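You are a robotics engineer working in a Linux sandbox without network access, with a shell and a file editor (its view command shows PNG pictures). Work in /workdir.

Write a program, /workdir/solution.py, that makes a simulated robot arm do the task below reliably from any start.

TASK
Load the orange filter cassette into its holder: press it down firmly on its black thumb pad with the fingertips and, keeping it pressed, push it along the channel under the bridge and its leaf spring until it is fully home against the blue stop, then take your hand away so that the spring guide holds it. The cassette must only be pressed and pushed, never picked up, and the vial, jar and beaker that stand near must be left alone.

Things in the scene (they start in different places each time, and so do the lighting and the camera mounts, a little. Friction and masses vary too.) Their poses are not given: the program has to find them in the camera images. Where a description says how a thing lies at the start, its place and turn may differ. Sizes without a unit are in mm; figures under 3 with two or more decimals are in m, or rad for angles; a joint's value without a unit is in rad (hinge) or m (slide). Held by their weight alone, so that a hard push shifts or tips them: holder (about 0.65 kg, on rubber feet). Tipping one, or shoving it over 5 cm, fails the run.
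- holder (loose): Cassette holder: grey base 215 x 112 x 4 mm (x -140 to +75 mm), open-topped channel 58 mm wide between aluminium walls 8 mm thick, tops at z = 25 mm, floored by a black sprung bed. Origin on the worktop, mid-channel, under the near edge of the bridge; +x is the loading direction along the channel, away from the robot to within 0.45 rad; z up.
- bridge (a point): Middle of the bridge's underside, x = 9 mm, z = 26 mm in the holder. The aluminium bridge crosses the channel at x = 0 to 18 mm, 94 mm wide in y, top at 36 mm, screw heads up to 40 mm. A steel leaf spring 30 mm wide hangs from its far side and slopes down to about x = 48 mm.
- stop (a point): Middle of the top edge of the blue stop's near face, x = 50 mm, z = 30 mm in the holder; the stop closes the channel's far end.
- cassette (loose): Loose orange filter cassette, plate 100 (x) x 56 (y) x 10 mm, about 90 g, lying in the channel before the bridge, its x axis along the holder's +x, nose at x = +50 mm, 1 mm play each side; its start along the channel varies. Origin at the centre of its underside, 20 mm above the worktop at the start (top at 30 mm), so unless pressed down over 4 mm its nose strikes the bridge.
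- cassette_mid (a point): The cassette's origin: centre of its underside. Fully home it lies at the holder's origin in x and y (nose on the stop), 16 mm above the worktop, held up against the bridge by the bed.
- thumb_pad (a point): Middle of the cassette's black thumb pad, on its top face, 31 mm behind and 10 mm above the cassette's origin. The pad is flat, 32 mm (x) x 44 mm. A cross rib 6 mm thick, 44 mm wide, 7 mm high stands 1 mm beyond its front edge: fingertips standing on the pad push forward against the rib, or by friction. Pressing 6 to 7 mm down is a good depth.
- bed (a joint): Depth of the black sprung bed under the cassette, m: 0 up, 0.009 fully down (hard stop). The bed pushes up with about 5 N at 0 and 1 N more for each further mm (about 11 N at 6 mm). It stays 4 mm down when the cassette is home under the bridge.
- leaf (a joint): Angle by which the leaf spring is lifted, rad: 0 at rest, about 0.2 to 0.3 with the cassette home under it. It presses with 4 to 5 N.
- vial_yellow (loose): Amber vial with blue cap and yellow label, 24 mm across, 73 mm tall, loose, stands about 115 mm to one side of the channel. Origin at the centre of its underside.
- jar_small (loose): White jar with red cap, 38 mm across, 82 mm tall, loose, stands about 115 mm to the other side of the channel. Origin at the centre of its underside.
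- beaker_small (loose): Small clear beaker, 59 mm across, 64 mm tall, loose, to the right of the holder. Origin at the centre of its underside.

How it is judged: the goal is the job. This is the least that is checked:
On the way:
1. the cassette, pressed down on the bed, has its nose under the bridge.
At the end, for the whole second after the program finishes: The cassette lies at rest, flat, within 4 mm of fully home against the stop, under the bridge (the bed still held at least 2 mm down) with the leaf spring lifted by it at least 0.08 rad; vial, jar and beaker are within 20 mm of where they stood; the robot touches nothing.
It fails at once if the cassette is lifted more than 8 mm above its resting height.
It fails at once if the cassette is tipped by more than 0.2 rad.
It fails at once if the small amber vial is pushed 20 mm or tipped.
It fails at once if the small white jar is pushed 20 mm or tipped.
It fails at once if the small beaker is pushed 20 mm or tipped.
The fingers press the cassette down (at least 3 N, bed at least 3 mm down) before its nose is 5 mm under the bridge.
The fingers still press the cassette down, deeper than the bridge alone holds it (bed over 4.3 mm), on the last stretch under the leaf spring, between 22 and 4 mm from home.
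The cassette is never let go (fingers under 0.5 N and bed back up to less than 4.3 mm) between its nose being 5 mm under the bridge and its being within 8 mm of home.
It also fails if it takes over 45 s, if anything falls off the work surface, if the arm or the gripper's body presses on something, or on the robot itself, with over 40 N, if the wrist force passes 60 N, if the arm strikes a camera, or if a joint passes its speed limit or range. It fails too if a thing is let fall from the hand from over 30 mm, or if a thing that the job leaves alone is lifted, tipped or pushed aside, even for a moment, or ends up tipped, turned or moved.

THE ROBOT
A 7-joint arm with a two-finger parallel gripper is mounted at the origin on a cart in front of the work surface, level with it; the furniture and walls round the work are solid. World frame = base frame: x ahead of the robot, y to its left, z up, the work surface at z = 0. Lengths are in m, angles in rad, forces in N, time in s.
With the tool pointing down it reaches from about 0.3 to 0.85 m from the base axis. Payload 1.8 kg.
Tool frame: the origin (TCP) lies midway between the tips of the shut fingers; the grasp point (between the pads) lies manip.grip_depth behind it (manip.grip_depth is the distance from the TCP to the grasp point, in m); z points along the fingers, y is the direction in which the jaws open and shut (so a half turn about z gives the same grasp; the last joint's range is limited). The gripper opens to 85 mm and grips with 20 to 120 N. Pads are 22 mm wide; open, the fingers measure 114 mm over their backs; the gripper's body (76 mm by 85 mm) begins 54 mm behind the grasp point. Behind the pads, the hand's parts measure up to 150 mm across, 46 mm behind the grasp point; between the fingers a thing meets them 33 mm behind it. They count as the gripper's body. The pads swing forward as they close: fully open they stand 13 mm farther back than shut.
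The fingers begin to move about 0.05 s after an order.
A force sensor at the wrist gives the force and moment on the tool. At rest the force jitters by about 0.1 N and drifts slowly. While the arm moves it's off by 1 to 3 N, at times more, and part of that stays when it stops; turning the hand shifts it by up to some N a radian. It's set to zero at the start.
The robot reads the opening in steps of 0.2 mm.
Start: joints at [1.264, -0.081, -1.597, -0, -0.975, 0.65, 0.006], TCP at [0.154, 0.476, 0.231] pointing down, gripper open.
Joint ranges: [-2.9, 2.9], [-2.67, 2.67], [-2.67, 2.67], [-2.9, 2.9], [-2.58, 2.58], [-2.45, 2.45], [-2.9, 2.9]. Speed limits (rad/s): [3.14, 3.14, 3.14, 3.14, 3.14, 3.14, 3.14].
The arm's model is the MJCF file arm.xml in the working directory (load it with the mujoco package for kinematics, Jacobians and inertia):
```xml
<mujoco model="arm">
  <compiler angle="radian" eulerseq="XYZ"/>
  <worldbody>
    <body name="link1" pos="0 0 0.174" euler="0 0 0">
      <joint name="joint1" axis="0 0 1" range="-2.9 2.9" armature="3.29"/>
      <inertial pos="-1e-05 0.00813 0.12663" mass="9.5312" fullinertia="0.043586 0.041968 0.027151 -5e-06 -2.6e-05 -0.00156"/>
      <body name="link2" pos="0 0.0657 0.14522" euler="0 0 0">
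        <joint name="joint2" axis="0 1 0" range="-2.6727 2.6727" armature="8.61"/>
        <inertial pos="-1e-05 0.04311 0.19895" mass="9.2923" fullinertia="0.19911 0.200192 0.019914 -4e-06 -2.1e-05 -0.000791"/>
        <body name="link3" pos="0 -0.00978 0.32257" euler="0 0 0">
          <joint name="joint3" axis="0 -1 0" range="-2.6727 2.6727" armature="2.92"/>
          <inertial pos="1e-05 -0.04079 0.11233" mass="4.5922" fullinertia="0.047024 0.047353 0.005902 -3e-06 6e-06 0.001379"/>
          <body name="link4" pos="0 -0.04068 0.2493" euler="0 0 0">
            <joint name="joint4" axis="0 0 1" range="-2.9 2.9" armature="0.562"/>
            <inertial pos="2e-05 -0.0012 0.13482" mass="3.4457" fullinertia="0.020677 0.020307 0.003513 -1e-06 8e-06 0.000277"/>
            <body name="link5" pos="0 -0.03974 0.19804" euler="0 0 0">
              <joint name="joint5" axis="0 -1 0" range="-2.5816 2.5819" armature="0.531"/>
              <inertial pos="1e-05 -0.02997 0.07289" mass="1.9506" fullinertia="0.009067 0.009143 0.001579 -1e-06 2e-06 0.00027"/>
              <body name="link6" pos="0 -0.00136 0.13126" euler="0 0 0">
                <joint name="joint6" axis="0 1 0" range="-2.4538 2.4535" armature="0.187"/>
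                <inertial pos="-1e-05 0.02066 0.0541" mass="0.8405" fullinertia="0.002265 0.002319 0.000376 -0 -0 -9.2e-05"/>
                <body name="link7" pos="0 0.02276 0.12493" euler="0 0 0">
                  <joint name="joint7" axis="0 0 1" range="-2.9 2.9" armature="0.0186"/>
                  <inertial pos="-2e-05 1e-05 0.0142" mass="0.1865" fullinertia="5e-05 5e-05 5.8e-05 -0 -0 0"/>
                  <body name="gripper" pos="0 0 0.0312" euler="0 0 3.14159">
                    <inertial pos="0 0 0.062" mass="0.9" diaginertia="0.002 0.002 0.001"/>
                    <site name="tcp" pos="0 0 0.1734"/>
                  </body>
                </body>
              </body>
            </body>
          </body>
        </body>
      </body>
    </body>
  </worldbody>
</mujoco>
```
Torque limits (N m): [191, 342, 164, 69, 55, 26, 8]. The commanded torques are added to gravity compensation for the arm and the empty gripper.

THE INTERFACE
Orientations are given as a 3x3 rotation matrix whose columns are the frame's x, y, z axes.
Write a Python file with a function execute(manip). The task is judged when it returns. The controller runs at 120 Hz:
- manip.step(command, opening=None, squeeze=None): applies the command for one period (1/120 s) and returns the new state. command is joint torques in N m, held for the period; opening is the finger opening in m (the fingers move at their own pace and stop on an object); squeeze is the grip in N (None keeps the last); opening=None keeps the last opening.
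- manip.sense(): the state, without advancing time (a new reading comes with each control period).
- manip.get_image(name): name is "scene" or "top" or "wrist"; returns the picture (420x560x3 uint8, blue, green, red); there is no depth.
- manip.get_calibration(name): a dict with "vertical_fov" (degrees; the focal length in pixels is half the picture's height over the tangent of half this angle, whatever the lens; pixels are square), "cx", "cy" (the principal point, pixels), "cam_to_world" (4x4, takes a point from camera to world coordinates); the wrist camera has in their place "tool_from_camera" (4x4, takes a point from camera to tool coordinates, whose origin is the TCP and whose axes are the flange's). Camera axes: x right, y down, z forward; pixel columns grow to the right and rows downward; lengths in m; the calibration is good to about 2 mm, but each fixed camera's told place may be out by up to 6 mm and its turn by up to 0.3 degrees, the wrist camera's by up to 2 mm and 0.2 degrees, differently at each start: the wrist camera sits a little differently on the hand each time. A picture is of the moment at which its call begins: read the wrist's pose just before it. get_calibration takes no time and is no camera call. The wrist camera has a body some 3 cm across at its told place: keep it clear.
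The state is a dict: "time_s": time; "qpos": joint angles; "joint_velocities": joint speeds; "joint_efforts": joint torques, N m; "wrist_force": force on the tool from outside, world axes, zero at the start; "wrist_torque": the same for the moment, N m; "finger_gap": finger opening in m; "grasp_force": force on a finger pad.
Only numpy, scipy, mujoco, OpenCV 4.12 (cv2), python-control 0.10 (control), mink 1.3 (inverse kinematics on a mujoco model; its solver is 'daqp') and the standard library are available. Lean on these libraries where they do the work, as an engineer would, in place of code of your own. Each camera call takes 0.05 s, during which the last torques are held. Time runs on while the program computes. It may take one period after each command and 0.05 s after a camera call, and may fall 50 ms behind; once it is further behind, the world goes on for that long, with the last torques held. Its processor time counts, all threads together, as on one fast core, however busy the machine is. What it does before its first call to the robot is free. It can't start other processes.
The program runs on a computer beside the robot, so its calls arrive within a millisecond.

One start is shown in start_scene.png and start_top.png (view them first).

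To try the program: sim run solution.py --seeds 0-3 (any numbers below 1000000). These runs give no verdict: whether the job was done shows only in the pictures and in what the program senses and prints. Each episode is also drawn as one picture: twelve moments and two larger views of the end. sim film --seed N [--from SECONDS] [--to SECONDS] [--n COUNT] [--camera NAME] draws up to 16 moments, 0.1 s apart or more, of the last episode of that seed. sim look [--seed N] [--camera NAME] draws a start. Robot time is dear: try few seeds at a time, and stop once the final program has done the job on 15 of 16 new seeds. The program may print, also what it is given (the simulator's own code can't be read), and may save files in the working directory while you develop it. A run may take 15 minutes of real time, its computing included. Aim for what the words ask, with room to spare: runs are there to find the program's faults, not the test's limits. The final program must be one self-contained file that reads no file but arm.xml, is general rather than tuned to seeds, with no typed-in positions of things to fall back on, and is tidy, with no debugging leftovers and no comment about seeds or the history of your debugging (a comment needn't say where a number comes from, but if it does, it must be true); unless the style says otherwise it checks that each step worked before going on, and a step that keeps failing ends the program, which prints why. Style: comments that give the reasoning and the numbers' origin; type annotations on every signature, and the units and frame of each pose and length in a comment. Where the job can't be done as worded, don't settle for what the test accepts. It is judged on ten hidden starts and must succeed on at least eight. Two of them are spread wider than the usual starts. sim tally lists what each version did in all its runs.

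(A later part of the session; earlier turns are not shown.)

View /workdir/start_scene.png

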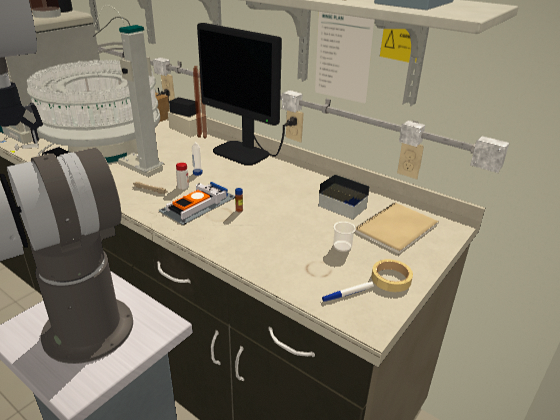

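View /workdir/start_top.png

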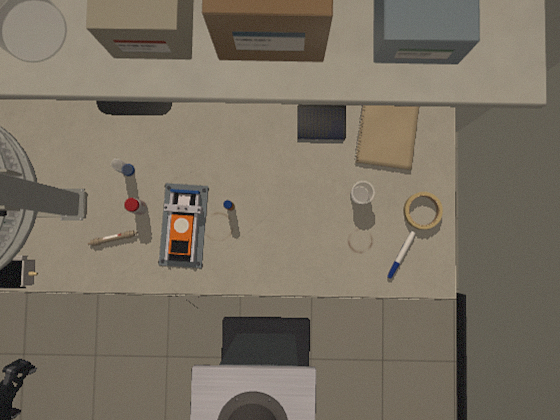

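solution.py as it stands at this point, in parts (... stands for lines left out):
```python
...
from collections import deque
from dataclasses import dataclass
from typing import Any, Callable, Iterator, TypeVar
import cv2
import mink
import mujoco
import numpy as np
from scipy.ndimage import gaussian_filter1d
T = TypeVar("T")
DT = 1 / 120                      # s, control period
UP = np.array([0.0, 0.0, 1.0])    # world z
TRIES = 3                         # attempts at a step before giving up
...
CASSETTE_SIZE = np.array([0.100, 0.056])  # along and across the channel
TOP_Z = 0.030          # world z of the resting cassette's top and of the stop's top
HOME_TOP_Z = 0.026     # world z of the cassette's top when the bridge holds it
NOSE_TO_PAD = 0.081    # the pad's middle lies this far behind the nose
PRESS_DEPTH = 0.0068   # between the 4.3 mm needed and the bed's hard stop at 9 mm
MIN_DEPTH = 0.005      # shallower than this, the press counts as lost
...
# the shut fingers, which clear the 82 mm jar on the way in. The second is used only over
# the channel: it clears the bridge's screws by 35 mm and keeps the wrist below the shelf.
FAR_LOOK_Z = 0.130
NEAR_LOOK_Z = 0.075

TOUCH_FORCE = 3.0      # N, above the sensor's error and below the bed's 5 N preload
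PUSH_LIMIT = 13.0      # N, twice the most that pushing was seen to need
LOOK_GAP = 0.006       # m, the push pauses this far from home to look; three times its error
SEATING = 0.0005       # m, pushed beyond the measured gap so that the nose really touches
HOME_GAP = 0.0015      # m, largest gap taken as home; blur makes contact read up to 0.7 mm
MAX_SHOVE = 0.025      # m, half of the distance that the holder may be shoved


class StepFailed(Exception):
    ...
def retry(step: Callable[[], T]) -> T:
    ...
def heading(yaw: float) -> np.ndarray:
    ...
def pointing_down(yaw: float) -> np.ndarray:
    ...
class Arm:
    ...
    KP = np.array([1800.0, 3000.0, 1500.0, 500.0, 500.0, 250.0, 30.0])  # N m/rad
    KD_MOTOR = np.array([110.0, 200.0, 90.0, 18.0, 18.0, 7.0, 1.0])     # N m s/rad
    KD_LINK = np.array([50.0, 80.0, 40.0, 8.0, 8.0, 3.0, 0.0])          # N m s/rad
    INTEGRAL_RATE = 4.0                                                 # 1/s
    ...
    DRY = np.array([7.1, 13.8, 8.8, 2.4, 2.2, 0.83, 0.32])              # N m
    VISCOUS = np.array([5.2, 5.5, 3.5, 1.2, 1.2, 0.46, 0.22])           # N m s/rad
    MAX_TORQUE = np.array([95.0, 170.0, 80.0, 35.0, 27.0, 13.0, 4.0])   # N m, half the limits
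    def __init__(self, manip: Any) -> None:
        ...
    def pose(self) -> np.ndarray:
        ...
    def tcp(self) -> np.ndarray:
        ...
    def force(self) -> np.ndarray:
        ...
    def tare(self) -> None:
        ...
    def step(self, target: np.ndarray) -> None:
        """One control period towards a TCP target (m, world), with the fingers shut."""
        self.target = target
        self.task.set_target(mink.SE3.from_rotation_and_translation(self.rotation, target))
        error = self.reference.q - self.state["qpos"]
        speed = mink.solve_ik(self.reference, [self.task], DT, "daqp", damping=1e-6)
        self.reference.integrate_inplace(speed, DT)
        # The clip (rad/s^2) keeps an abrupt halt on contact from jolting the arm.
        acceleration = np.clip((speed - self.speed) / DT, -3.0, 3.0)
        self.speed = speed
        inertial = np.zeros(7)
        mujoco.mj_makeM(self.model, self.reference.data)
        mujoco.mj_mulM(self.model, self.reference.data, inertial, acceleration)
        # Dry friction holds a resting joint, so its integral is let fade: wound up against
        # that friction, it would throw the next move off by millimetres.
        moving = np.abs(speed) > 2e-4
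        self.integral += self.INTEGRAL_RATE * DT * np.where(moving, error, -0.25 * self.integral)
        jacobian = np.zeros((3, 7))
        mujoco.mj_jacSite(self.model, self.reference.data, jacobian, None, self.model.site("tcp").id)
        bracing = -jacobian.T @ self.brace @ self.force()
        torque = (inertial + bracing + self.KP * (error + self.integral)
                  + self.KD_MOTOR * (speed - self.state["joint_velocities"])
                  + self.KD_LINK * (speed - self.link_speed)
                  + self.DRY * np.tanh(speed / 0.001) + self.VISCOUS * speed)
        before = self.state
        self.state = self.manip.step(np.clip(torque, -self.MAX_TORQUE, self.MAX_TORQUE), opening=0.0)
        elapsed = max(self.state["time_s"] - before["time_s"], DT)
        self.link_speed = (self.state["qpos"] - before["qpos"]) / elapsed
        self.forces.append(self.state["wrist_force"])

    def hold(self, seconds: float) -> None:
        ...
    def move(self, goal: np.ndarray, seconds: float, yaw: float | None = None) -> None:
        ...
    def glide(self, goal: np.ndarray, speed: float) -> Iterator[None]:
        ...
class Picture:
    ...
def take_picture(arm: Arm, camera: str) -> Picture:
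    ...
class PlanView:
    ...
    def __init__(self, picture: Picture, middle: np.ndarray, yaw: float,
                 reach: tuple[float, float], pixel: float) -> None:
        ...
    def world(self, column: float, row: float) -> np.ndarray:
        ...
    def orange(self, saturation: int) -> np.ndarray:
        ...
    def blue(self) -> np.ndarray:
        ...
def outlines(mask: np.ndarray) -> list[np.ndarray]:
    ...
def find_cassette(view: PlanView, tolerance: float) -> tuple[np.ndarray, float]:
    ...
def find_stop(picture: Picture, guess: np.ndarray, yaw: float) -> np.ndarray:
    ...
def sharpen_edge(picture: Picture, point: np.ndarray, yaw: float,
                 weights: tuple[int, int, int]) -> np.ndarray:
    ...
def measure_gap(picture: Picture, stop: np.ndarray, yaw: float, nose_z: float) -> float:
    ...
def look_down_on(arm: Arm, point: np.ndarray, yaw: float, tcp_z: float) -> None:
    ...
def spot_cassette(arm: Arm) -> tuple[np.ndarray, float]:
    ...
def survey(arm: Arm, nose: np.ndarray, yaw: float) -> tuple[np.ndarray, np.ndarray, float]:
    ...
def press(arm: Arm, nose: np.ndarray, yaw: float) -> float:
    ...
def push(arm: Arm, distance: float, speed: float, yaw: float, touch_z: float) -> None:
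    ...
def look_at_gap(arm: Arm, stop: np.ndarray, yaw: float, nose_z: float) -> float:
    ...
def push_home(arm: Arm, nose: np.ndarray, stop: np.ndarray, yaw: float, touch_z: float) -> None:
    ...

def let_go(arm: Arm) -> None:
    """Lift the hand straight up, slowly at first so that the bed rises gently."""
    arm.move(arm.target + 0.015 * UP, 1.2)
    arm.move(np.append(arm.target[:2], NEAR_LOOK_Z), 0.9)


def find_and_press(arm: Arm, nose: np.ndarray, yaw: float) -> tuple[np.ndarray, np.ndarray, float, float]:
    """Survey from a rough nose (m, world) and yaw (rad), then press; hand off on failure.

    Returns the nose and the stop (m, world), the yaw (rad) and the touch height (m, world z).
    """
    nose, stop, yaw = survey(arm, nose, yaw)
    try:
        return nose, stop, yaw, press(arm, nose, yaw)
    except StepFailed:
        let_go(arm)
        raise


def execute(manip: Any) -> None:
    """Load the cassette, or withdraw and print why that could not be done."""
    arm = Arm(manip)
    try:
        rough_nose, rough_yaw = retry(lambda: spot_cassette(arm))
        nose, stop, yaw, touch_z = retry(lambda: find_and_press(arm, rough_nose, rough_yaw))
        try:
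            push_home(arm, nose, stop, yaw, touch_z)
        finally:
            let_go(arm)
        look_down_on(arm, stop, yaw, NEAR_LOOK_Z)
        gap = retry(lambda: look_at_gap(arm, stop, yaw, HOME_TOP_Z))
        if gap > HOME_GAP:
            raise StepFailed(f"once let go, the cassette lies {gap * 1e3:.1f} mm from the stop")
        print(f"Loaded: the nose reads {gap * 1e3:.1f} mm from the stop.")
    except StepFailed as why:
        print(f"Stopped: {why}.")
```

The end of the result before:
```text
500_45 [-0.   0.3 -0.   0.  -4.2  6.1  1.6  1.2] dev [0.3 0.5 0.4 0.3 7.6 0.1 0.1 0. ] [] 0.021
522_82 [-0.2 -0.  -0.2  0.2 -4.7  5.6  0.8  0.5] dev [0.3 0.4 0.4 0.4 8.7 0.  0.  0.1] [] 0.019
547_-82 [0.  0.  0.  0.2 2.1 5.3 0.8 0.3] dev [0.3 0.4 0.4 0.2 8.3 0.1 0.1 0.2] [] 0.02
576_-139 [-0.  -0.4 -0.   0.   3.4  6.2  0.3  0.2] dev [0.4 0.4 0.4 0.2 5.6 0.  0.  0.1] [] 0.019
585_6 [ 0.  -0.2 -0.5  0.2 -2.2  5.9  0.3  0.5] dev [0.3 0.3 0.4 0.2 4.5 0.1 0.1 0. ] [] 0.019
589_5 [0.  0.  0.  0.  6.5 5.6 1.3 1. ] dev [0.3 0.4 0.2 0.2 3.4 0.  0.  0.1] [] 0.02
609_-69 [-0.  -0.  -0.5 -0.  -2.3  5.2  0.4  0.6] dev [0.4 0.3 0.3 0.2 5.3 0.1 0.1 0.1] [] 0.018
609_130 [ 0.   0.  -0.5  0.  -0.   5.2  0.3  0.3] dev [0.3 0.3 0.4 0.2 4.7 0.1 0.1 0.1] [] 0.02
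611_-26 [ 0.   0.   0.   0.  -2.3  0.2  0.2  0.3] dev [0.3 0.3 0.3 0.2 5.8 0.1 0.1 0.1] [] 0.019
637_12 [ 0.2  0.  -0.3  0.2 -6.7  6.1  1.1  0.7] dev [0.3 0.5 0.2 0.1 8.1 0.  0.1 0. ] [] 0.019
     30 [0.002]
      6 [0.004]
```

```bash
cd /workdir; python - <<'E'
s=open('solution.py').read()
def R(a,b):
    global s
    assert a in s,a
    s=s.replace(a,b)
R("the push pauses this far from home to look; three times its error","pause this far from home to look; the survey is good to about 1 mm")
R('''        print(f"Loaded: the nose reads {gap * 1e3:.1f} mm from the stop.")''','''        shift = np.linalg.norm(find_stop(take_picture(arm, "wrist"), stop, yaw) - stop)  # m
        print(f"Loaded: the nose reads {gap * 1e3:.1f} mm from the stop; "
              f"the holder moved {shift * 1e3:.1f} mm.")''')
R("def find_and_press(arm: Arm, nose: np.ndarray, yaw: float) -> tuple","def find_and_press(arm: Arm, nose: np.ndarray,\n                   yaw: float) -> tuple")
R('''        jacobian = np.zeros((3, 7))
        mujoco.mj_jacSite(self.model, self.reference.data, jacobian, None, self.model.site("tcp").id)''','''        jacobian = np.zeros((3, 7))
        tcp_site = self.model.site("tcp").id
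        mujoco.mj_jacSite(self.model, self.reference.data, jacobian, None, tcp_site)''')
open('solution.py','w').write(s)
E
cat solution.py; sim run solution.py --seeds 100-103
```

```text
"""Load the filter cassette: press it down on its thumb pad and slide it home.

Plan: find the cassette in the top camera; measure its nose and the blue stop with
the wrist camera; feel for the pad with the shut fingertips; press; push along the
channel at that depth; close the last millimetres by eye; let go and check again.
The stop is found by eye, not by force, because the holder starts to slide on the
worktop at 5 to 7 N, hardly more than it takes to get under the leaf spring.

Units are m, rad, N and s. Points and vectors are in the world (robot base) frame
unless a comment says otherwise. A "yaw" is an angle about world z from world x.
"""
from collections import deque
from dataclasses import dataclass
from typing import Any, Callable, Iterator, TypeVar

import cv2
import mink
import mujoco
import numpy as np
from scipy.ndimage import gaussian_filter1d

T = TypeVar("T")

DT = 1 / 120                      # s, control period
UP = np.array([0.0, 0.0, 1.0])    # world z
TRIES = 3                         # attempts at a step before giving up

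# Geometry from the task description, m.
CASSETTE_SIZE = np.array([0.100, 0.056])  # along and across the channel
TOP_Z = 0.030          # world z of the resting cassette's top and of the stop's top
HOME_TOP_Z = 0.026     # world z of the cassette's top when the bridge holds it
NOSE_TO_PAD = 0.081    # the pad's middle lies this far behind the nose
PRESS_DEPTH = 0.0068   # between the 4.3 mm needed and the bed's hard stop at 9 mm
MIN_DEPTH = 0.005      # shallower than this, the press counts as lost

# World z of the TCP for wrist pictures, m. From the first the whole cassette shows past
# the shut fingers, which clear the 82 mm jar on the way in. The second is used only over
# the channel: it clears the bridge's screws by 35 mm and keeps the wrist below the shelf.
FAR_LOOK_Z = 0.130
NEAR_LOOK_Z = 0.075

TOUCH_FORCE = 3.0      # N, above the sensor's error and below the bed's 5 N preload
PUSH_LIMIT = 13.0      # N, twice the most that pushing was seen to need
LOOK_GAP = 0.006       # m, pause this far from home to look; the survey is good to about 1 mm
SEATING = 0.0005       # m, pushed beyond the measured gap so that the nose really touches
HOME_GAP = 0.0015      # m, largest gap taken as home; blur makes contact read up to 0.7 mm
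MAX_SHOVE = 0.025      # m, half of the distance that the holder may be shoved


class StepFailed(Exception):
    """A step's check did not pass; the message says why."""


def retry(step: Callable[[], T]) -> T:
    """Run a step that is safe to repeat until it passes; the last failure is raised."""
    for _ in range(TRIES - 1):
        try:
            return step()
        except StepFailed as why:
            print(f"Trying again: {why}")
    return step()


def heading(yaw: float) -> np.ndarray:
    """Level world unit vector at this yaw (rad)."""
    return np.array([np.cos(yaw), np.sin(yaw), 0.0])


def pointing_down(yaw: float) -> np.ndarray:
    """World-from-tool rotation with the fingers down and tool x at this yaw (rad)."""
    return np.column_stack([heading(yaw), heading(yaw - np.pi / 2), -UP])


# ------------------------------------------------------------------------ arm


class Arm:
    """Tracks TCP poses: mink gives the joint reference, a joint PID the torques."""

    # A fit to logged motion showed elastic joints (first mode near 5 Hz) whose angle is
    # read on the link and whose speed is read on the motor. Both speeds are therefore
    # damped; on the fitted model these gains give damping ratios of 0.25 or more.
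    KP = np.array([1800.0, 3000.0, 1500.0, 500.0, 500.0, 250.0, 30.0])  # N m/rad
    KD_MOTOR = np.array([110.0, 200.0, 90.0, 18.0, 18.0, 7.0, 1.0])     # N m s/rad
    KD_LINK = np.array([50.0, 80.0, 40.0, 8.0, 8.0, 3.0, 0.0])          # N m s/rad
    INTEGRAL_RATE = 4.0                                                 # 1/s
    # About 90 % of the fitted dry friction (so it never drives a joint), and the viscous.
    DRY = np.array([7.1, 13.8, 8.8, 2.4, 2.2, 0.83, 0.32])              # N m
    VISCOUS = np.array([5.2, 5.5, 3.5, 1.2, 1.2, 0.46, 0.22])           # N m s/rad
    MAX_TORQUE = np.array([95.0, 170.0, 80.0, 35.0, 27.0, 13.0, 4.0])   # N m, half the limits

    def __init__(self, manip: Any) -> None:
        self.model = mujoco.MjModel.from_xml_path("arm.xml")
        self.data = mujoco.MjData(self.model)
        self.reference = mink.Configuration(self.model)
        self.task = mink.FrameTask("tcp", "site", position_cost=1.0, orientation_cost=0.3)
        self.manip = manip
        self.state = manip.sense()
        self.reference.update(self.state["qpos"])
        self.speed = np.zeros(7)       # rad/s, reference joint speeds
        self.link_speed = np.zeros(7)  # rad/s, from differences of the joint angles
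        self.integral = np.zeros(7)    # rad
        self.force_zero = np.zeros(3)  # N, world axes
        self.brace = np.zeros((3, 3))  # world axes: share of the sensed force fed forward
        self.forces: deque[np.ndarray] = deque([self.state["wrist_force"]], maxlen=36)
        pose = self.pose()
        self.target = pose[:3, 3]      # m, world: the commanded TCP
        self.rotation = mink.SO3.from_matrix(pose[:3, :3])  # commanded world-from-tool

    def pose(self) -> np.ndarray:
        """Measured world-from-tool transform (4x4, m)."""
        self.data.qpos[:] = self.state["qpos"]
        mujoco.mj_kinematics(self.model, self.data)
        pose = np.eye(4)
        pose[:3, :3] = self.data.site("tcp").xmat.reshape(3, 3)
        pose[:3, 3] = self.data.site("tcp").xpos
        return pose

    def tcp(self) -> np.ndarray:
        """Measured TCP (m, world)."""
        return self.pose()[:3, 3]

    def force(self) -> np.ndarray:
        """Force on the tool since the last tare (N, world axes), averaged over 0.07 s."""
        return np.mean(list(self.forces)[-8:], axis=0) - self.force_zero

    def tare(self) -> None:
        """Zero the force at rest (moving shifts it by some N) and start bracing against it."""
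        self.hold(0.5)
        self.force_zero = np.mean(self.forces, axis=0)
        # Bracing keeps the depth as the load changes; shares under 1 keep that loop stable.
        # Sideways (tool y) it stays soft, so that the channel's walls can guide the cassette.
        axes = self.rotation.as_matrix()
        self.brace = axes @ np.diag([0.6, 0.0, 0.8]) @ axes.T

    def step(self, target: np.ndarray) -> None:
        """One control period towards a TCP target (m, world), with the fingers shut."""
        self.target = target
        self.task.set_target(mink.SE3.from_rotation_and_translation(self.rotation, target))
        error = self.reference.q - self.state["qpos"]
        speed = mink.solve_ik(self.reference, [self.task], DT, "daqp", damping=1e-6)
        self.reference.integrate_inplace(speed, DT)
        # The clip (rad/s^2) keeps an abrupt halt on contact from jolting the arm.
        acceleration = np.clip((speed - self.speed) / DT, -3.0, 3.0)
        self.speed = speed
        inertial = np.zeros(7)
        mujoco.mj_makeM(self.model, self.reference.data)
        mujoco.mj_mulM(self.model, self.reference.data, inertial, acceleration)
        # Dry friction holds a resting joint, so its integral is let fade: wound up against
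        # that friction, it would throw the next move off by millimetres.
        moving = np.abs(speed) > 2e-4
        self.integral += self.INTEGRAL_RATE * DT * np.where(moving, error, -0.25 * self.integral)
        jacobian = np.zeros((3, 7))
        tcp_site = self.model.site("tcp").id
        mujoco.mj_jacSite(self.model, self.reference.data, jacobian, None, tcp_site)
        bracing = -jacobian.T @ self.brace @ self.force()
        torque = (inertial + bracing + self.KP * (error + self.integral)
                  + self.KD_MOTOR * (speed - self.state["joint_velocities"])
                  + self.KD_LINK * (speed - self.link_speed)
                  + self.DRY * np.tanh(speed / 0.001) + self.VISCOUS * speed)
        before = self.state
        self.state = self.manip.step(np.clip(torque, -self.MAX_TORQUE, self.MAX_TORQUE), opening=0.0)
        elapsed = max(self.state["time_s"] - before["time_s"], DT)
        self.link_speed = (self.state["qpos"] - before["qpos"]) / elapsed
        self.forces.append(self.state["wrist_force"])

    def hold(self, seconds: float) -> None:
        """Stay at the present target."""
        for _ in range(round(seconds / DT)):
            self.step(self.target)

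    def move(self, goal: np.ndarray, seconds: float, yaw: float | None = None) -> None:
        """Minimum-jerk straight move to a TCP goal (m, world), turning to yaw (rad) if given."""
        start, start_rotation = self.target, self.rotation
        turn = np.zeros(3)  # rad, rotation vector in the tool frame
        if yaw is not None:
            turn = mink.SO3.from_matrix(pointing_down(yaw)).minus(start_rotation)
        for u in np.linspace(0.0, 1.0, round(seconds / DT) + 1)[1:]:
            share = u**3 * (10 - 15 * u + 6 * u**2)
            self.rotation = start_rotation.plus(share * turn)
            self.step(start + share * (goal - start))

    def glide(self, goal: np.ndarray, speed: float) -> Iterator[None]:
        """Go straight to a TCP goal (m, world) at a steady speed (m/s).

        Yields after each period so that the caller can watch the force and break off.
        """
        start = self.target
        length = np.linalg.norm(goal - start)
        ramp = 0.2  # s, about one period of the first mode, which then stays quiet
        gone, time = 0.0, 0.0
        while gone < length:
            time += DT
            braking = np.sqrt(2 * (length - gone) / (speed * ramp))
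            gone = min(length, gone + speed * DT * min(1.0, time / ramp, braking))
            self.step(start + (goal - start) * gone / length)
            yield


# --------------------------------------------------------------------- vision


@dataclass
class Picture:
    """A camera image with what is needed to project world points into it."""

    image: np.ndarray         # blue, green, red
    intrinsics: np.ndarray    # 3x3, pixels
    cam_to_world: np.ndarray  # 4x4, m


def take_picture(arm: Arm, camera: str) -> Picture:
    """Take a picture; the arm must be at rest, since its torques are held meanwhile."""
    calibration = arm.manip.get_calibration(camera)
    if camera == "wrist":
        cam_to_world = arm.pose() @ calibration["tool_from_camera"]
    else:
        cam_to_world = calibration["cam_to_world"]
    image = arm.manip.get_image(camera)
    focal = image.shape[0] / 2 / np.tan(np.radians(calibration["vertical_fov"]) / 2)
    intrinsics = np.array([[focal, 0, calibration["cx"]], [0, focal, calibration["cy"]], [0, 0, 1]])
    return Picture(image, intrinsics, np.asarray(cam_to_world))


class PlanView:
    """A picture redrawn to scale on a level plane.

    The plane passes through `middle` (m, world). Columns run along `yaw` (rad) and rows
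    to its left, as far as `reach` (m, along and across) each way, at `pixel` m apiece.
    """

    def __init__(self, picture: Picture, middle: np.ndarray, yaw: float,
                 reach: tuple[float, float], pixel: float) -> None:
        self.yaw, self.pixel = yaw, pixel
        along, left = heading(yaw), heading(yaw + np.pi / 2)
        corner = middle - reach[0] * along - reach[1] * left
        self.pixel_to_world = np.column_stack([pixel * along, pixel * left, corner])
        plane = np.vstack([self.pixel_to_world, [0, 0, 1]])
        homography = picture.intrinsics @ (np.linalg.inv(picture.cam_to_world) @ plane)[:3]
        size = (round(2 * reach[0] / pixel) + 1, round(2 * reach[1] / pixel) + 1)
        self.image = cv2.warpPerspective(picture.image, homography, size,
                                         flags=cv2.INTER_LINEAR | cv2.WARP_INVERSE_MAP)

    def world(self, column: float, row: float) -> np.ndarray:
        """The point (m, world) at a pixel of this view."""
        return self.pixel_to_world @ [column, row, 1.0]

    def orange(self, saturation: int) -> np.ndarray:
        """Mask of the cassette's colour, at least this saturated (0 to 255)."""
        # Hue (0 to 180 in OpenCV) and saturation survive the hand's shadow; the floor on
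        # the value shuts out the noise of the black pad and bed.
        hsv = cv2.cvtColor(self.image, cv2.COLOR_BGR2HSV)
        return cv2.inRange(hsv, (3, saturation, 45), (30, 255, 255))

    def blue(self) -> np.ndarray:
        """Mask of the bluest part of the view, whatever the tint of the light."""
        blue, _, red = cv2.split(cv2.blur(self.image, (3, 3)).astype(np.float32))
        blueness = (blue - red) / (blue + red + 30)  # the 30 quiets the noise in black
        # Half way from the background to the stop, which fills over 2 % of the view.
        background, stop = np.percentile(blueness, [50, 98])
        return (blueness > max((background + stop) / 2, background + 0.08)).astype(np.uint8)


def outlines(mask: np.ndarray) -> list[np.ndarray]:
    """Outer contours (pixels) of a mask's blobs, with pinholes closed."""
    closed = cv2.morphologyEx(mask, cv2.MORPH_CLOSE, np.ones((3, 3), np.uint8))
    return list(cv2.findContours(closed, cv2.RETR_EXTERNAL, cv2.CHAIN_APPROX_SIMPLE)[0])


def find_cassette(view: PlanView, tolerance: float) -> tuple[np.ndarray, float]:
    """Middle of the nose's top edge (m, world) and the cassette's yaw (rad).

    Takes the orange blob that best fits the cassette's outline, to within `tolerance`
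    (m). Several saturations are tried because the light's tint changes between starts.
    """
    best = None
    for saturation in (110, 130, 150, 170):
        for outline in outlines(view.orange(saturation)):
            centre, sides, degrees = cv2.minAreaRect(outline)
            misfit = np.abs(np.sort(sides)[::-1] * view.pixel - CASSETTE_SIZE).max()
            if misfit < tolerance and cv2.contourArea(cv2.convexHull(outline)) > 0.8 * np.prod(sides):
                tolerance = misfit
                best = centre, view.yaw + np.radians(degrees + 90 * (sides[0] < sides[1]))
    if best is None:
        raise StepFailed("no orange shape of the cassette's size is in view")
    centre, axis = best
    yaw = (axis + np.pi / 2) % np.pi - np.pi / 2  # loading is away from the robot
    return view.world(*centre) + CASSETTE_SIZE[0] / 2 * heading(yaw), yaw


def find_stop(picture: Picture, guess: np.ndarray, yaw: float) -> np.ndarray:
    """Middle of the stop's near top edge (m, world), near `guess` (m, world, same height)."""
    # 55 mm to each side leaves out the vial's blue cap, 115 mm from the channel.
    view = PlanView(picture, guess, yaw, (0.045, 0.055), 0.0005)
    blobs = outlines(view.blue())
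    if not blobs:
        raise StepFailed("the blue stop is not in view")
    mask = np.zeros(view.image.shape[:2], np.uint8)
    cv2.drawContours(mask, [max(blobs, key=cv2.contourArea)], 0, 1, cv2.FILLED)
    rows = np.flatnonzero(mask.any(axis=1))
    # The stop spans the 58 mm channel and is narrower than the 112 mm base.
    if not 0.055 < len(rows) * view.pixel < 0.105:
        raise StepFailed("the blue shape in view is not the size of the stop")
    return view.world(np.median(mask[rows].argmax(axis=1)), rows.mean())


def sharpen_edge(picture: Picture, point: np.ndarray, yaw: float,
                 weights: tuple[int, int, int]) -> np.ndarray:
    """Move a point (m, world), on an edge across the channel, exactly on to that edge.

    The edge is where the weighted sum of blue, green and red rises most steeply along
    `yaw` (rad), within 3 mm. Unlike a colour threshold, this is not shifted by blur.
    """
    view = PlanView(picture, point, yaw, (0.003, 0.026), 0.0001)
    strips = np.vstack([view.image[:70], view.image[-70:]])  # 7 mm each side, clear of the leaf
    slope = gaussian_filter1d(strips.mean(axis=0) @ weights, 3, order=1, mode="nearest")
    return view.world(slope.argmax(), (len(view.image) - 1) / 2)


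def measure_gap(picture: Picture, stop: np.ndarray, yaw: float, nose_z: float) -> float:
    """Gap (m) along `yaw` (rad) from the nose, its top at world z `nose_z` (m), to the stop.

    `stop` (m, world) is where the stop was first seen. It is found afresh in the same
    picture, so neither the camera's calibration nor a shifted holder spoils the result.
    """
    stop = find_stop(picture, stop, yaw)
    view = PlanView(picture, np.append(stop[:2], nose_z), yaw, (0.028, 0.028), 0.0005)
    # The nose shows on both sides of the 30 mm leaf spring, beyond the bridge.
    mask = cv2.morphologyEx(view.orange(110), cv2.MORPH_OPEN, np.ones((3, 3), np.uint8))
    rows = np.flatnonzero(mask.any(axis=1))
    if len(rows) * view.pixel < 0.008:
        raise StepFailed("the cassette's nose does not show beyond the bridge")
    front = mask.shape[1] - 1 - np.median(mask[rows, ::-1].argmax(axis=1))
    nose = sharpen_edge(picture, view.world(front, (len(mask) - 1) / 2), yaw, (0, 0, -1))
    return float((sharpen_edge(picture, stop, yaw, (1, 0, 0)) - nose) @ heading(yaw))


# ----------------------------------------------------------------------- task


def look_down_on(arm: Arm, point: np.ndarray, yaw: float, tcp_z: float) -> None:
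    """Bring the wrist camera plumb above a point (m, world), tool x at `yaw` (rad).

    The TCP ends at world height `tcp_z` (m). From there an upright face at the point is
    seen edge on and cannot be mistaken for part of the top.
    """
    camera = np.asarray(arm.manip.get_calibration("wrist")["tool_from_camera"])[:3, 3]  # m, tool
    goal = np.append((point - pointing_down(yaw) @ camera)[:2], tcp_z)
    arm.move(goal, 0.8 + np.linalg.norm(goal - arm.target) / 0.2, yaw)
    arm.hold(0.4)
    if np.linalg.norm(arm.tcp() - goal) > 0.005:
        raise StepFailed("the arm did not reach the viewing pose")


def spot_cassette(arm: Arm) -> tuple[np.ndarray, float]:
    """Rough nose (m, world) and yaw (rad), searched over the arm's reach in the top camera."""
    middle = np.array([0.575, 0.0, TOP_Z])  # m, world: half way across the 0.3 to 0.85 m reach
    view = PlanView(take_picture(arm, "top"), middle, 0.0, (0.30, 0.50), 0.00125)
    return find_cassette(view, tolerance=0.012)  # about five of this camera's pixels


def survey(arm: Arm, nose: np.ndarray, yaw: float) -> tuple[np.ndarray, np.ndarray, float]:
    """From a rough nose (m, world) and yaw (rad): the nose, the stop and the channel's yaw."""
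    look_down_on(arm, nose, yaw, FAR_LOOK_Z)
    middle = nose - CASSETTE_SIZE[0] / 2 * heading(yaw)
    view = PlanView(take_picture(arm, "wrist"), middle, yaw, (0.075, 0.050), 0.0005)
    nose, yaw = find_cassette(view, tolerance=0.004)
    # The holder's layout puts the stop 50 to 90 mm ahead of a nose that is short of the bridge.
    guess = nose + 0.075 * heading(yaw)
    look_down_on(arm, guess, yaw, NEAR_LOOK_Z)
    stop = find_stop(take_picture(arm, "wrist"), guess, yaw)
    ahead, aside = (stop - nose) @ heading(yaw), (stop - nose) @ heading(yaw + np.pi / 2)
    if not 0.045 < ahead < 0.100 or abs(aside) > 0.004:
        raise StepFailed(f"the stop seems {ahead * 1e3:.0f} mm ahead of the nose "
                         f"and {aside * 1e3:.0f} mm aside, which does not fit the holder")
    # The line from the cassette's middle to the stop is the longest baseline for the yaw.
    return nose, stop, yaw + np.arctan2(aside, ahead + CASSETTE_SIZE[0] / 2)


def press(arm: Arm, nose: np.ndarray, yaw: float) -> float:
    """Feel for the pad behind `nose` (m, world; yaw in rad) and press the cassette down.

    Returns the TCP's world z (m) at first touch, from which the depth is counted.
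    """
    pad = nose - NOSE_TO_PAD * heading(yaw)
    # The hand comes straight down, square to the channel, so as to miss the rib.
    arm.move(np.append(pad[:2], NEAR_LOOK_Z), 1.2, yaw)
    arm.move(pad + 0.011 * UP, 1.0)
    arm.tare()
    if arm.state["finger_gap"] > 0.002:
        raise StepFailed("the fingers are not shut")
    for _ in arm.glide(pad - 0.005 * UP, 0.006):
        if arm.force()[2] > TOUCH_FORCE:
            break
    else:
        raise StepFailed("the fingers felt no pad")
    touch_z = arm.tcp()[2]
    if abs(touch_z - TOP_Z) > 0.003:  # the rib is 7 mm higher, the walls 5 mm lower
        raise StepFailed(f"the fingers touched at z = {touch_z * 1e3:.1f} mm, which is not the pad")
    arm.move(np.append(pad[:2], touch_z - PRESS_DEPTH), 1.0)
    arm.hold(0.6)
    # The bed should answer with about 11 N.
    if abs(arm.tcp()[2] - arm.target[2]) > 0.001 or not 6.0 < arm.force()[2] < 18.0:
        raise StepFailed(f"the bed did not give as it should ({arm.force()[2]:.1f} N)")
    return touch_z


def push(arm: Arm, distance: float, speed: float, yaw: float, touch_z: float) -> None:
    """Push a distance (m) along `yaw` (rad) at a speed (m/s), keeping the cassette pressed.

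    `touch_z` is the TCP's world z (m) on the unpressed pad.
    """
    for _ in arm.glide(arm.target + distance * heading(yaw), speed):
        if -arm.force() @ heading(yaw) > PUSH_LIMIT:
            raise StepFailed("the cassette jammed in the channel")
        # Under the leaf the fingers carry about 6 N; 1 N means they are off the pad.
        if touch_z - arm.tcp()[2] < MIN_DEPTH or arm.force()[2] < 1.0:
            raise StepFailed("the fingers lost their press on the cassette")


def look_at_gap(arm: Arm, stop: np.ndarray, yaw: float, nose_z: float) -> float:
    """Settle, then return the gap (m) in a wrist picture; arguments as for measure_gap."""
    arm.hold(0.3)
    return measure_gap(take_picture(arm, "wrist"), stop, yaw, nose_z)


def push_home(arm: Arm, nose: np.ndarray, stop: np.ndarray, yaw: float, touch_z: float) -> None:
    """Slide the pressed cassette's `nose` to `stop` (m, world); the rest as for push."""
    pressed_z = TOP_Z - PRESS_DEPTH
    push(arm, (stop - nose) @ heading(yaw) - LOOK_GAP, 0.018, yaw, touch_z)
    gap = retry(lambda: look_at_gap(arm, stop, yaw, pressed_z))
    # More than one nudge is needed only if the fingers or the holder slip.
    beyond = -LOOK_GAP  # m, travel past the surveyed home: the most the holder can have moved
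    for _ in range(TRIES):
        nudge = max(gap, 0.0) + SEATING
        beyond += nudge
        if beyond > MAX_SHOVE:
            break
        push(arm, nudge, 0.012, yaw, touch_z)
        gap = retry(lambda: look_at_gap(arm, stop, yaw, pressed_z))
        if gap < HOME_GAP:
            return
    raise StepFailed(f"the cassette will not go further than {gap * 1e3:.1f} mm from the stop")


def let_go(arm: Arm) -> None:
    """Lift the hand straight up, slowly at first so that the bed rises gently."""
    arm.move(arm.target + 0.015 * UP, 1.2)
    arm.move(np.append(arm.target[:2], NEAR_LOOK_Z), 0.9)


def find_and_press(arm: Arm, nose: np.ndarray,
                   yaw: float) -> tuple[np.ndarray, np.ndarray, float, float]:
    """Survey from a rough nose (m, world) and yaw (rad), then press; hand off on failure.

    Returns the nose and the stop (m, world), the yaw (rad) and the touch height (m, world z).
    """
    nose, stop, yaw = survey(arm, nose, yaw)
    try:
        return nose, stop, yaw, press(arm, nose, yaw)
    except StepFailed:
        let_go(arm)
        raise


def execute(manip: Any) -> None:
    """Load the cassette, or withdraw and print why that could not be done."""
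    arm = Arm(manip)
    try:
        rough_nose, rough_yaw = retry(lambda: spot_cassette(arm))
        nose, stop, yaw, touch_z = retry(lambda: find_and_press(arm, rough_nose, rough_yaw))
        try:
            push_home(arm, nose, stop, yaw, touch_z)
        finally:
            let_go(arm)
        look_down_on(arm, stop, yaw, NEAR_LOOK_Z)
        gap = retry(lambda: look_at_gap(arm, stop, yaw, HOME_TOP_Z))
        if gap > HOME_GAP:
            raise StepFailed(f"once let go, the cassette lies {gap * 1e3:.1f} mm from the stop")
        shift = np.linalg.norm(find_stop(take_picture(arm, "wrist"), stop, yaw) - stop)  # m
        print(f"Loaded: the nose reads {gap * 1e3:.1f} mm from the stop; "
              f"the holder moved {shift * 1e3:.1f} mm.")
    except StepFailed as why:
        print(f"Stopped: {why}.")
seed 100: ran (21.68 s)
  peaks (forces smoothed over 0.04 s; joint_speed as a share of its limit): {'wrist_N': 12.18, 'joint_speed': 0.24}
  printed:
    Loaded: the nose reads 0.6 mm from the stop; the holder moved 1.0 mm.
seed 101: ran (22.17 s)
  peaks (forces smoothed over 0.04 s; joint_speed as a share of its limit): {'wrist_N': 11.94, 'joint_speed': 0.22}
  printed:
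    Loaded: the nose reads 0.3 mm from the stop; the holder moved 0.5 mm.
seed 102: ran (22.26 s)
  peaks (forces smoothed over 0.04 s; joint_speed as a share of its limit): {'wrist_N': 11.83, 'joint_speed': 0.25}
  printed:
    Loaded: the nose reads 0.4 mm from the stop; the holder moved 2.0 mm.
seed 103: ran (22.5 s)
  peaks (forces smoothed over 0.04 s; joint_speed as a share of its limit): {'wrist_N': 11.99, 'joint_speed': 0.29}
  printed:
    Loaded: the nose reads 0.4 mm from the stop; the holder moved 1.5 mm.
seed 100 drawn, picture: /workdir/pics/film_19_100.png
seed 101 drawn, picture: /workdir/pics/film_19_101.png
seed 102 drawn, picture: /workdir/pics/film_19_102.png
seed 103 drawn, picture: /workdir/pics/film_19_103.png
4 run
```

```bash
cd /workdir; python - <<'E'
s=open('solution.py').read()
def R(a,b):
    global s
    assert a in s,a
    s=s.replace(a,b)
R("N, twice the most","N, about twice the most")
R("blur makes contact read up to 0.7 mm","contact itself reads 0.2 to 0.7 mm")
R("Move a point (m, world), on an edge across the channel, exactly on to that edge.","Refine a point (m, world) on an edge that runs across the channel.")
R("this is not shifted by blur","this is hardly shifted by blur")
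R("so its integral is let fade","so its integral fades")
R("    # The stop spans","    # The stop spans") 
R("near `guess` (m, world, same height).\"\"\"","near `guess` (m, world); yaw in rad.\"\"\"")
R("# ------------------------------------------------------------------------ arm","# ------------------------------------------------------------------------ arm")
R("TOUCH_FORCE = 3.0      # N, above the sensor's error and","TOUCH_FORCE = 3.0      # N, above the tared sensor's noise and")
open('solution.py','w').write(s)
E
sim run solution.py --seeds 200-207 | grep -v printed
```

```text
seed 200: ran (21.46 s)
  peaks (forces smoothed over 0.04 s; joint_speed as a share of its limit): {'wrist_N': 12.28, 'joint_speed': 0.21}
    Loaded: the nose reads 0.2 mm from the stop; the holder moved 2.0 mm.
seed 201: ran (21.83 s)
  peaks (forces smoothed over 0.04 s; joint_speed as a share of its limit): {'wrist_N': 11.88, 'joint_speed': 0.24}
    Loaded: the nose reads 0.5 mm from the stop; the holder moved 1.0 mm.
seed 202: ran (22.55 s)
  peaks (forces smoothed over 0.04 s; joint_speed as a share of its limit): {'wrist_N': 12.5, 'joint_speed': 0.24}
    Loaded: the nose reads 0.3 mm from the stop; the holder moved 1.5 mm.
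seed 203: ran (22.38 s)
  peaks (forces smoothed over 0.04 s; joint_speed as a share of its limit): {'wrist_N': 11.93, 'joint_speed': 0.22}
    Loaded: the nose reads -0.0 mm from the stop; the holder moved 2.5 mm.
seed 204: ran (22.14 s)
  peaks (forces smoothed over 0.04 s; joint_speed as a share of its limit): {'wrist_N': 12.18, 'joint_speed': 0.19}
    Loaded: the nose reads 0.1 mm from the stop; the holder moved 2.0 mm.
seed 205: ran (22.53 s)
  peaks (forces smoothed over 0.04 s; joint_speed as a share of its limit): {'wrist_N': 12.39, 'joint_speed': 0.26}
    Loaded: the nose reads 0.6 mm from the stop; the holder moved 0.5 mm.
seed 206: ran (22.07 s)
  peaks (forces smoothed over 0.04 s; joint_speed as a share of its limit): {'wrist_N': 12.28, 'joint_speed': 0.27}
    Loaded: the nose reads 0.6 mm from the stop; the holder moved 1.5 mm.
seed 207: ran (21.87 s)
  peaks (forces smoothed over 0.04 s; joint_speed as a share of its limit): {'wrist_N': 12.12, 'joint_speed': 0.25}
    Loaded: the nose reads 0.5 mm from the stop; the holder moved 1.5 mm.
seed 200 drawn, picture: /workdir/pics/film_27_200.png
seed 201 drawn, picture: /workdir/pics/film_27_201.png
seed 202 drawn, picture: /workdir/pics/film_27_202.png
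seed 203 drawn, picture: /workdir/pics/film_27_203.png
seed 204 drawn, picture: /workdir/pics/film_27_204.png
seed 205 drawn, picture: /workdir/pics/film_27_205.png
seed 206 drawn, picture: /workdir/pics/film_27_206.png
seed 207 drawn, picture: /workdir/pics/film_27_207.png
8 run
```

```bash
cd /workdir; sim run solution.py --seeds 208-215 | grep -v -e printed -e drawn; python - <<'E'
import cv2,glob,numpy as np
im=[cv2.resize(cv2.imread(glob.glob(f'pics/film_*_{s}.png')[0])[675:],(660,248),interpolation=cv2.INTER_AREA) for s in range(200,216)]
im+= [im[0]*0]*2
cv2.imwrite('m.png',np.vstack([np.hstack(im[i:i+3]) for i in range(0,18,3)]))
E
sim tally; sim film --seed 203 --from 9 --to 20 --n 12 --camera wrist
```

View /workdir/m.png

```text
seed 208: ran (21.41 s)
  peaks (forces smoothed over 0.04 s; joint_speed as a share of its limit): {'wrist_N': 12.59, 'joint_speed': 0.19}
    Loaded: the nose reads 0.5 mm from the stop; the holder moved 1.0 mm.
seed 209: ran (21.97 s)
  peaks (forces smoothed over 0.04 s; joint_speed as a share of its limit): {'wrist_N': 12.3, 'joint_speed': 0.2}
    Loaded: the nose reads 0.4 mm from the stop; the holder moved 2.0 mm.
seed 210: ran (21.92 s)
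  peaks (forces smoothed over 0.04 s; joint_speed as a share of its limit): {'wrist_N': 11.96, 'joint_speed': 0.22}
    Loaded: the nose reads 0.4 mm from the stop; the holder moved 1.0 mm.
seed 211: ran (22.72 s)
  peaks (forces smoothed over 0.04 s; joint_speed as a share of its limit): {'wrist_N': 12.29, 'joint_speed': 0.27}
    Loaded: the nose reads 0.4 mm from the stop; the holder moved 2.0 mm.
seed 212: ran (22.99 s)
  peaks (forces smoothed over 0.04 s; joint_speed as a share of its limit): {'wrist_N': 12.09, 'joint_speed': 0.28}
    Loaded: the nose reads 0.3 mm from the stop; the holder moved 1.5 mm.
seed 213: ran (21.38 s)
  peaks (forces smoothed over 0.04 s; joint_speed as a share of its limit): {'wrist_N': 12.39, 'joint_speed': 0.2}
    Loaded: the nose reads 0.5 mm from the stop; the holder moved 0.5 mm.
seed 214: ran (22.59 s)
  peaks (forces smoothed over 0.04 s; joint_speed as a share of its limit): {'wrist_N': 12.32, 'joint_speed': 0.24}
    Loaded: the nose reads 0.3 mm from the stop; the holder moved 1.0 mm.
seed 215: ran (22.58 s)
  peaks (forces smoothed over 0.04 s; joint_speed as a share of its limit): {'wrist_N': 11.69, 'joint_speed': 0.29}
    Loaded: the nose reads 0.5 mm from the stop; the holder moved 1.5 mm.
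8 run
version 1, probe.py: 1 runs, on seeds 0; peak wrist force 2 N, highest fall 0 mm, largest shift of a thing to be left alone 0 mm
version 2, dev/base.py: 3 runs, on seeds 0-1,4; peak wrist force 6 N, highest fall 0 mm, largest shift of a thing to be left alone 0 mm
version 3, dev/logged.py: 1 runs, on seeds 0; peak wrist force 13 N, highest fall 0 mm, largest shift of a thing to be left alone 0 mm
version 4, dev/logged.py: 4 runs, on seeds 1-4; peak wrist force 14 N, highest fall 0 mm, largest shift of a thing to be left alone 0 mm
version 5, dev/logged.py: 6 runs, on seeds 4-9; peak wrist force 12 N, highest fall 0 mm, largest shift of a thing to be left alone 0 mm
version 6, solution.py: 4 runs, on seeds 100-103; peak wrist force 12 N, highest fall 0 mm, largest shift of a thing to be left alone 0 mm
version 7, solution.py as it stands: 16 runs, on seeds 200-215; peak wrist force 13 N, highest fall 0 mm, largest shift of a thing to be left alone 0 mm
picture: /workdir/pics/part_0_203.png
```

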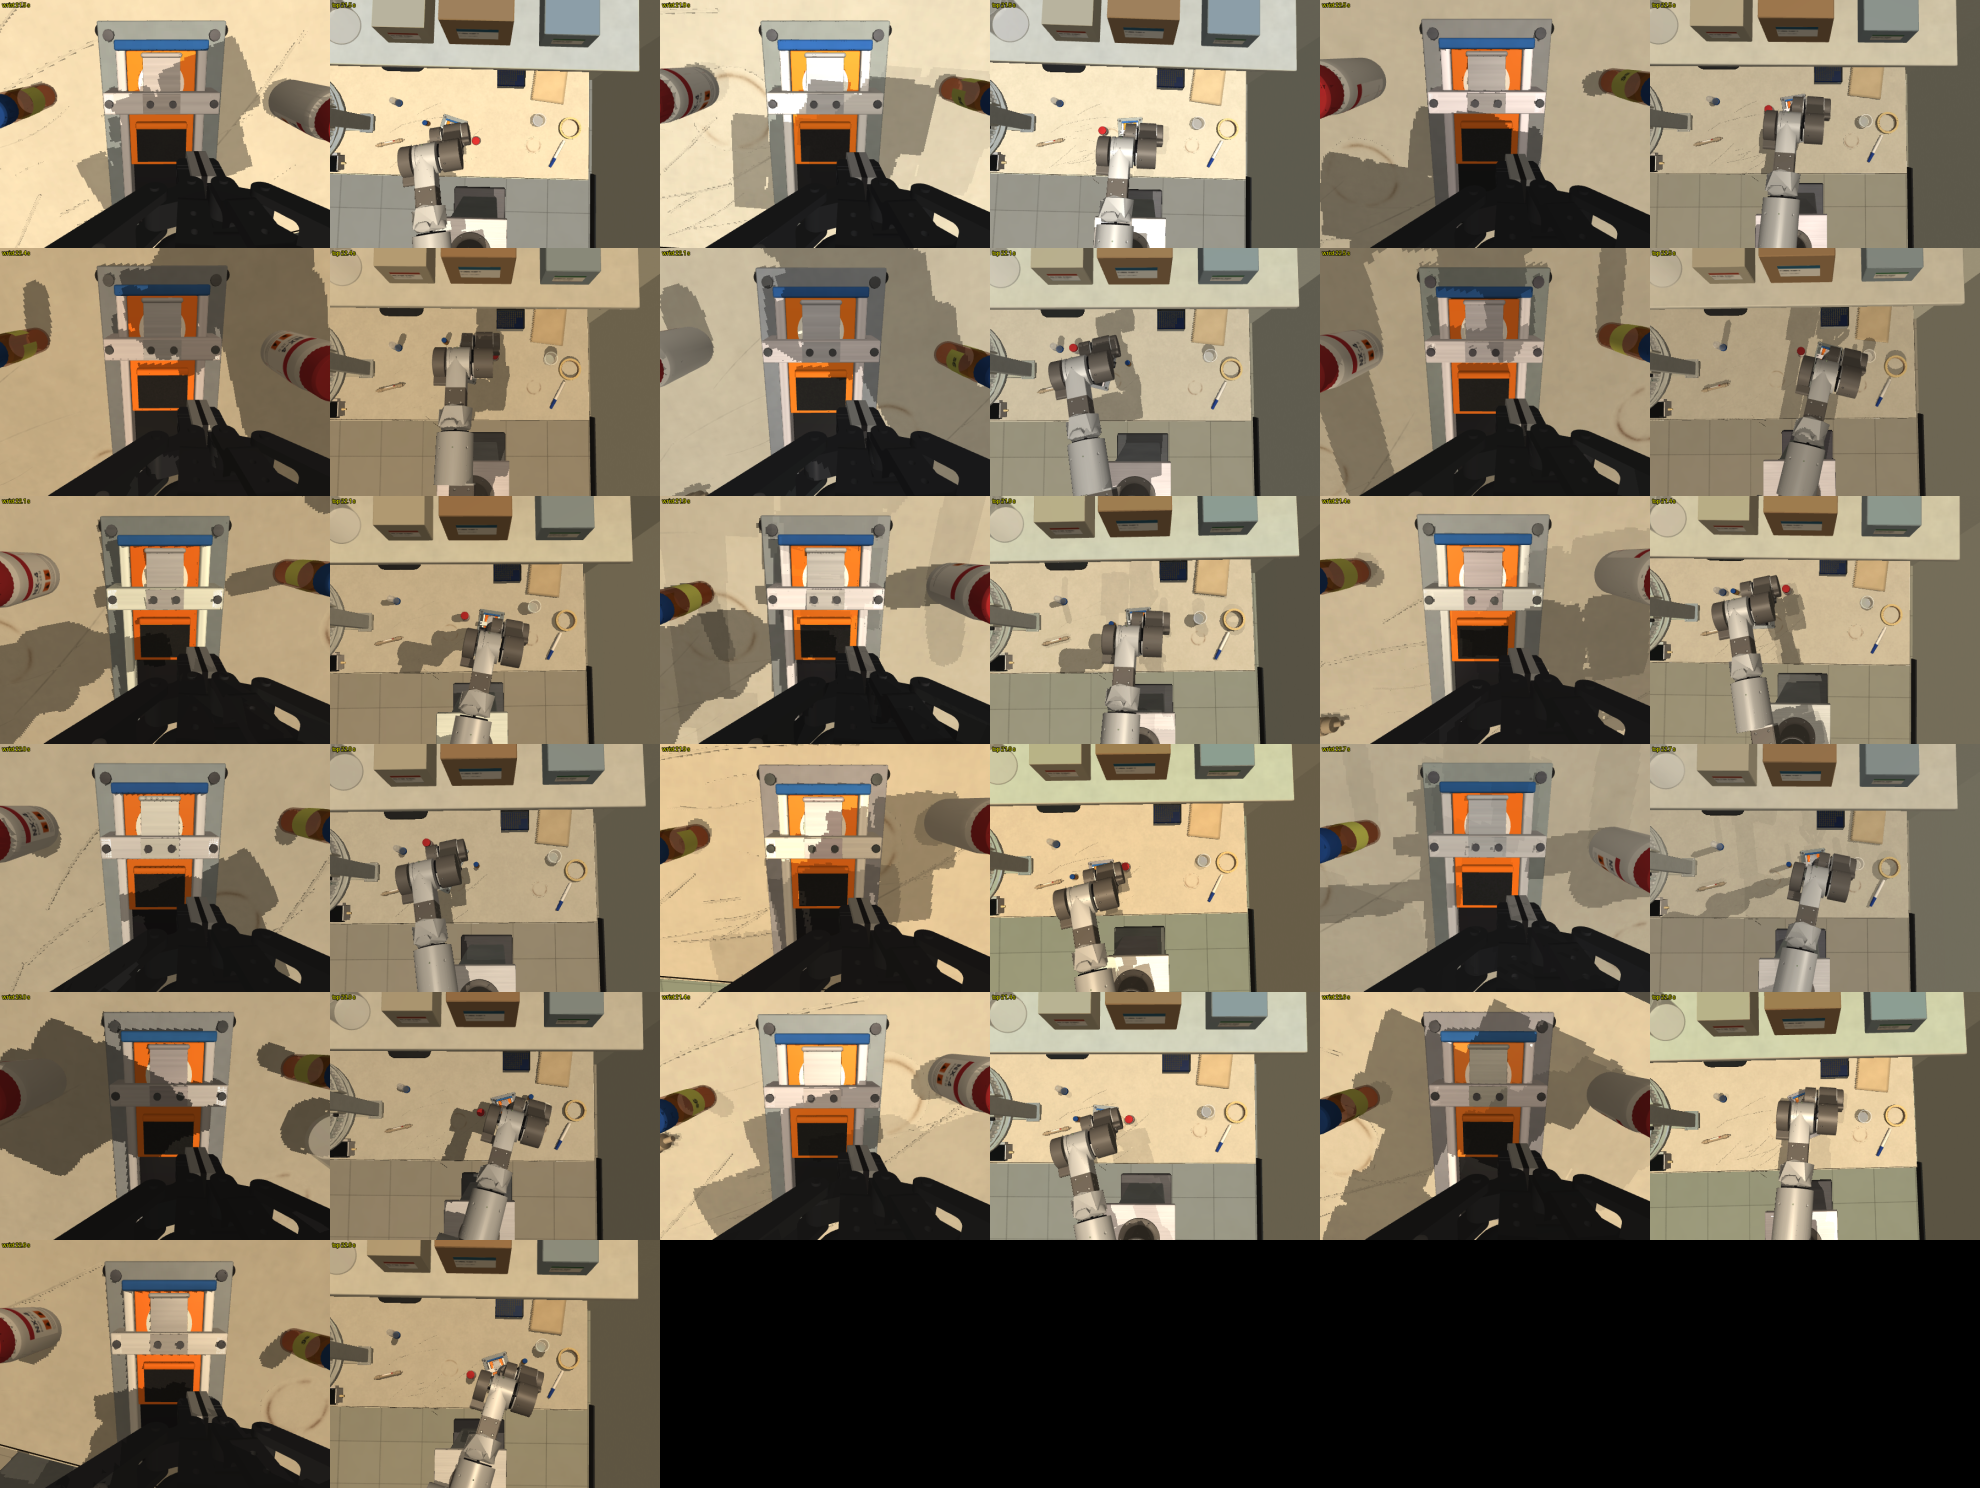

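```bash
cd /workdir; cp solution.py dev/tested.py; sed -i 's/contact itself reads 0.2 to 0.7 mm/contact itself reads up to 0.7 mm/' solution.py; diff dev/tested.py solution.py; python -c "
import ast;print(ast.dump(ast.parse(open('solution.py').read()))==ast.dump(ast.parse(open('dev/tested.py').read())))"; mv probe.py m.png p.png dev/; rm -rf __pycache__; ls
```

```text
46c46
< HOME_GAP = 0.0015      # m, largest gap taken as home; contact itself reads 0.2 to 0.7 mm
---
> HOME_GAP = 0.0015      # m, largest gap taken as home; contact itself reads up to 0.7 mm
True
arm.xml
dev
pics
solution.py
start_scene.png
start_top.png
```

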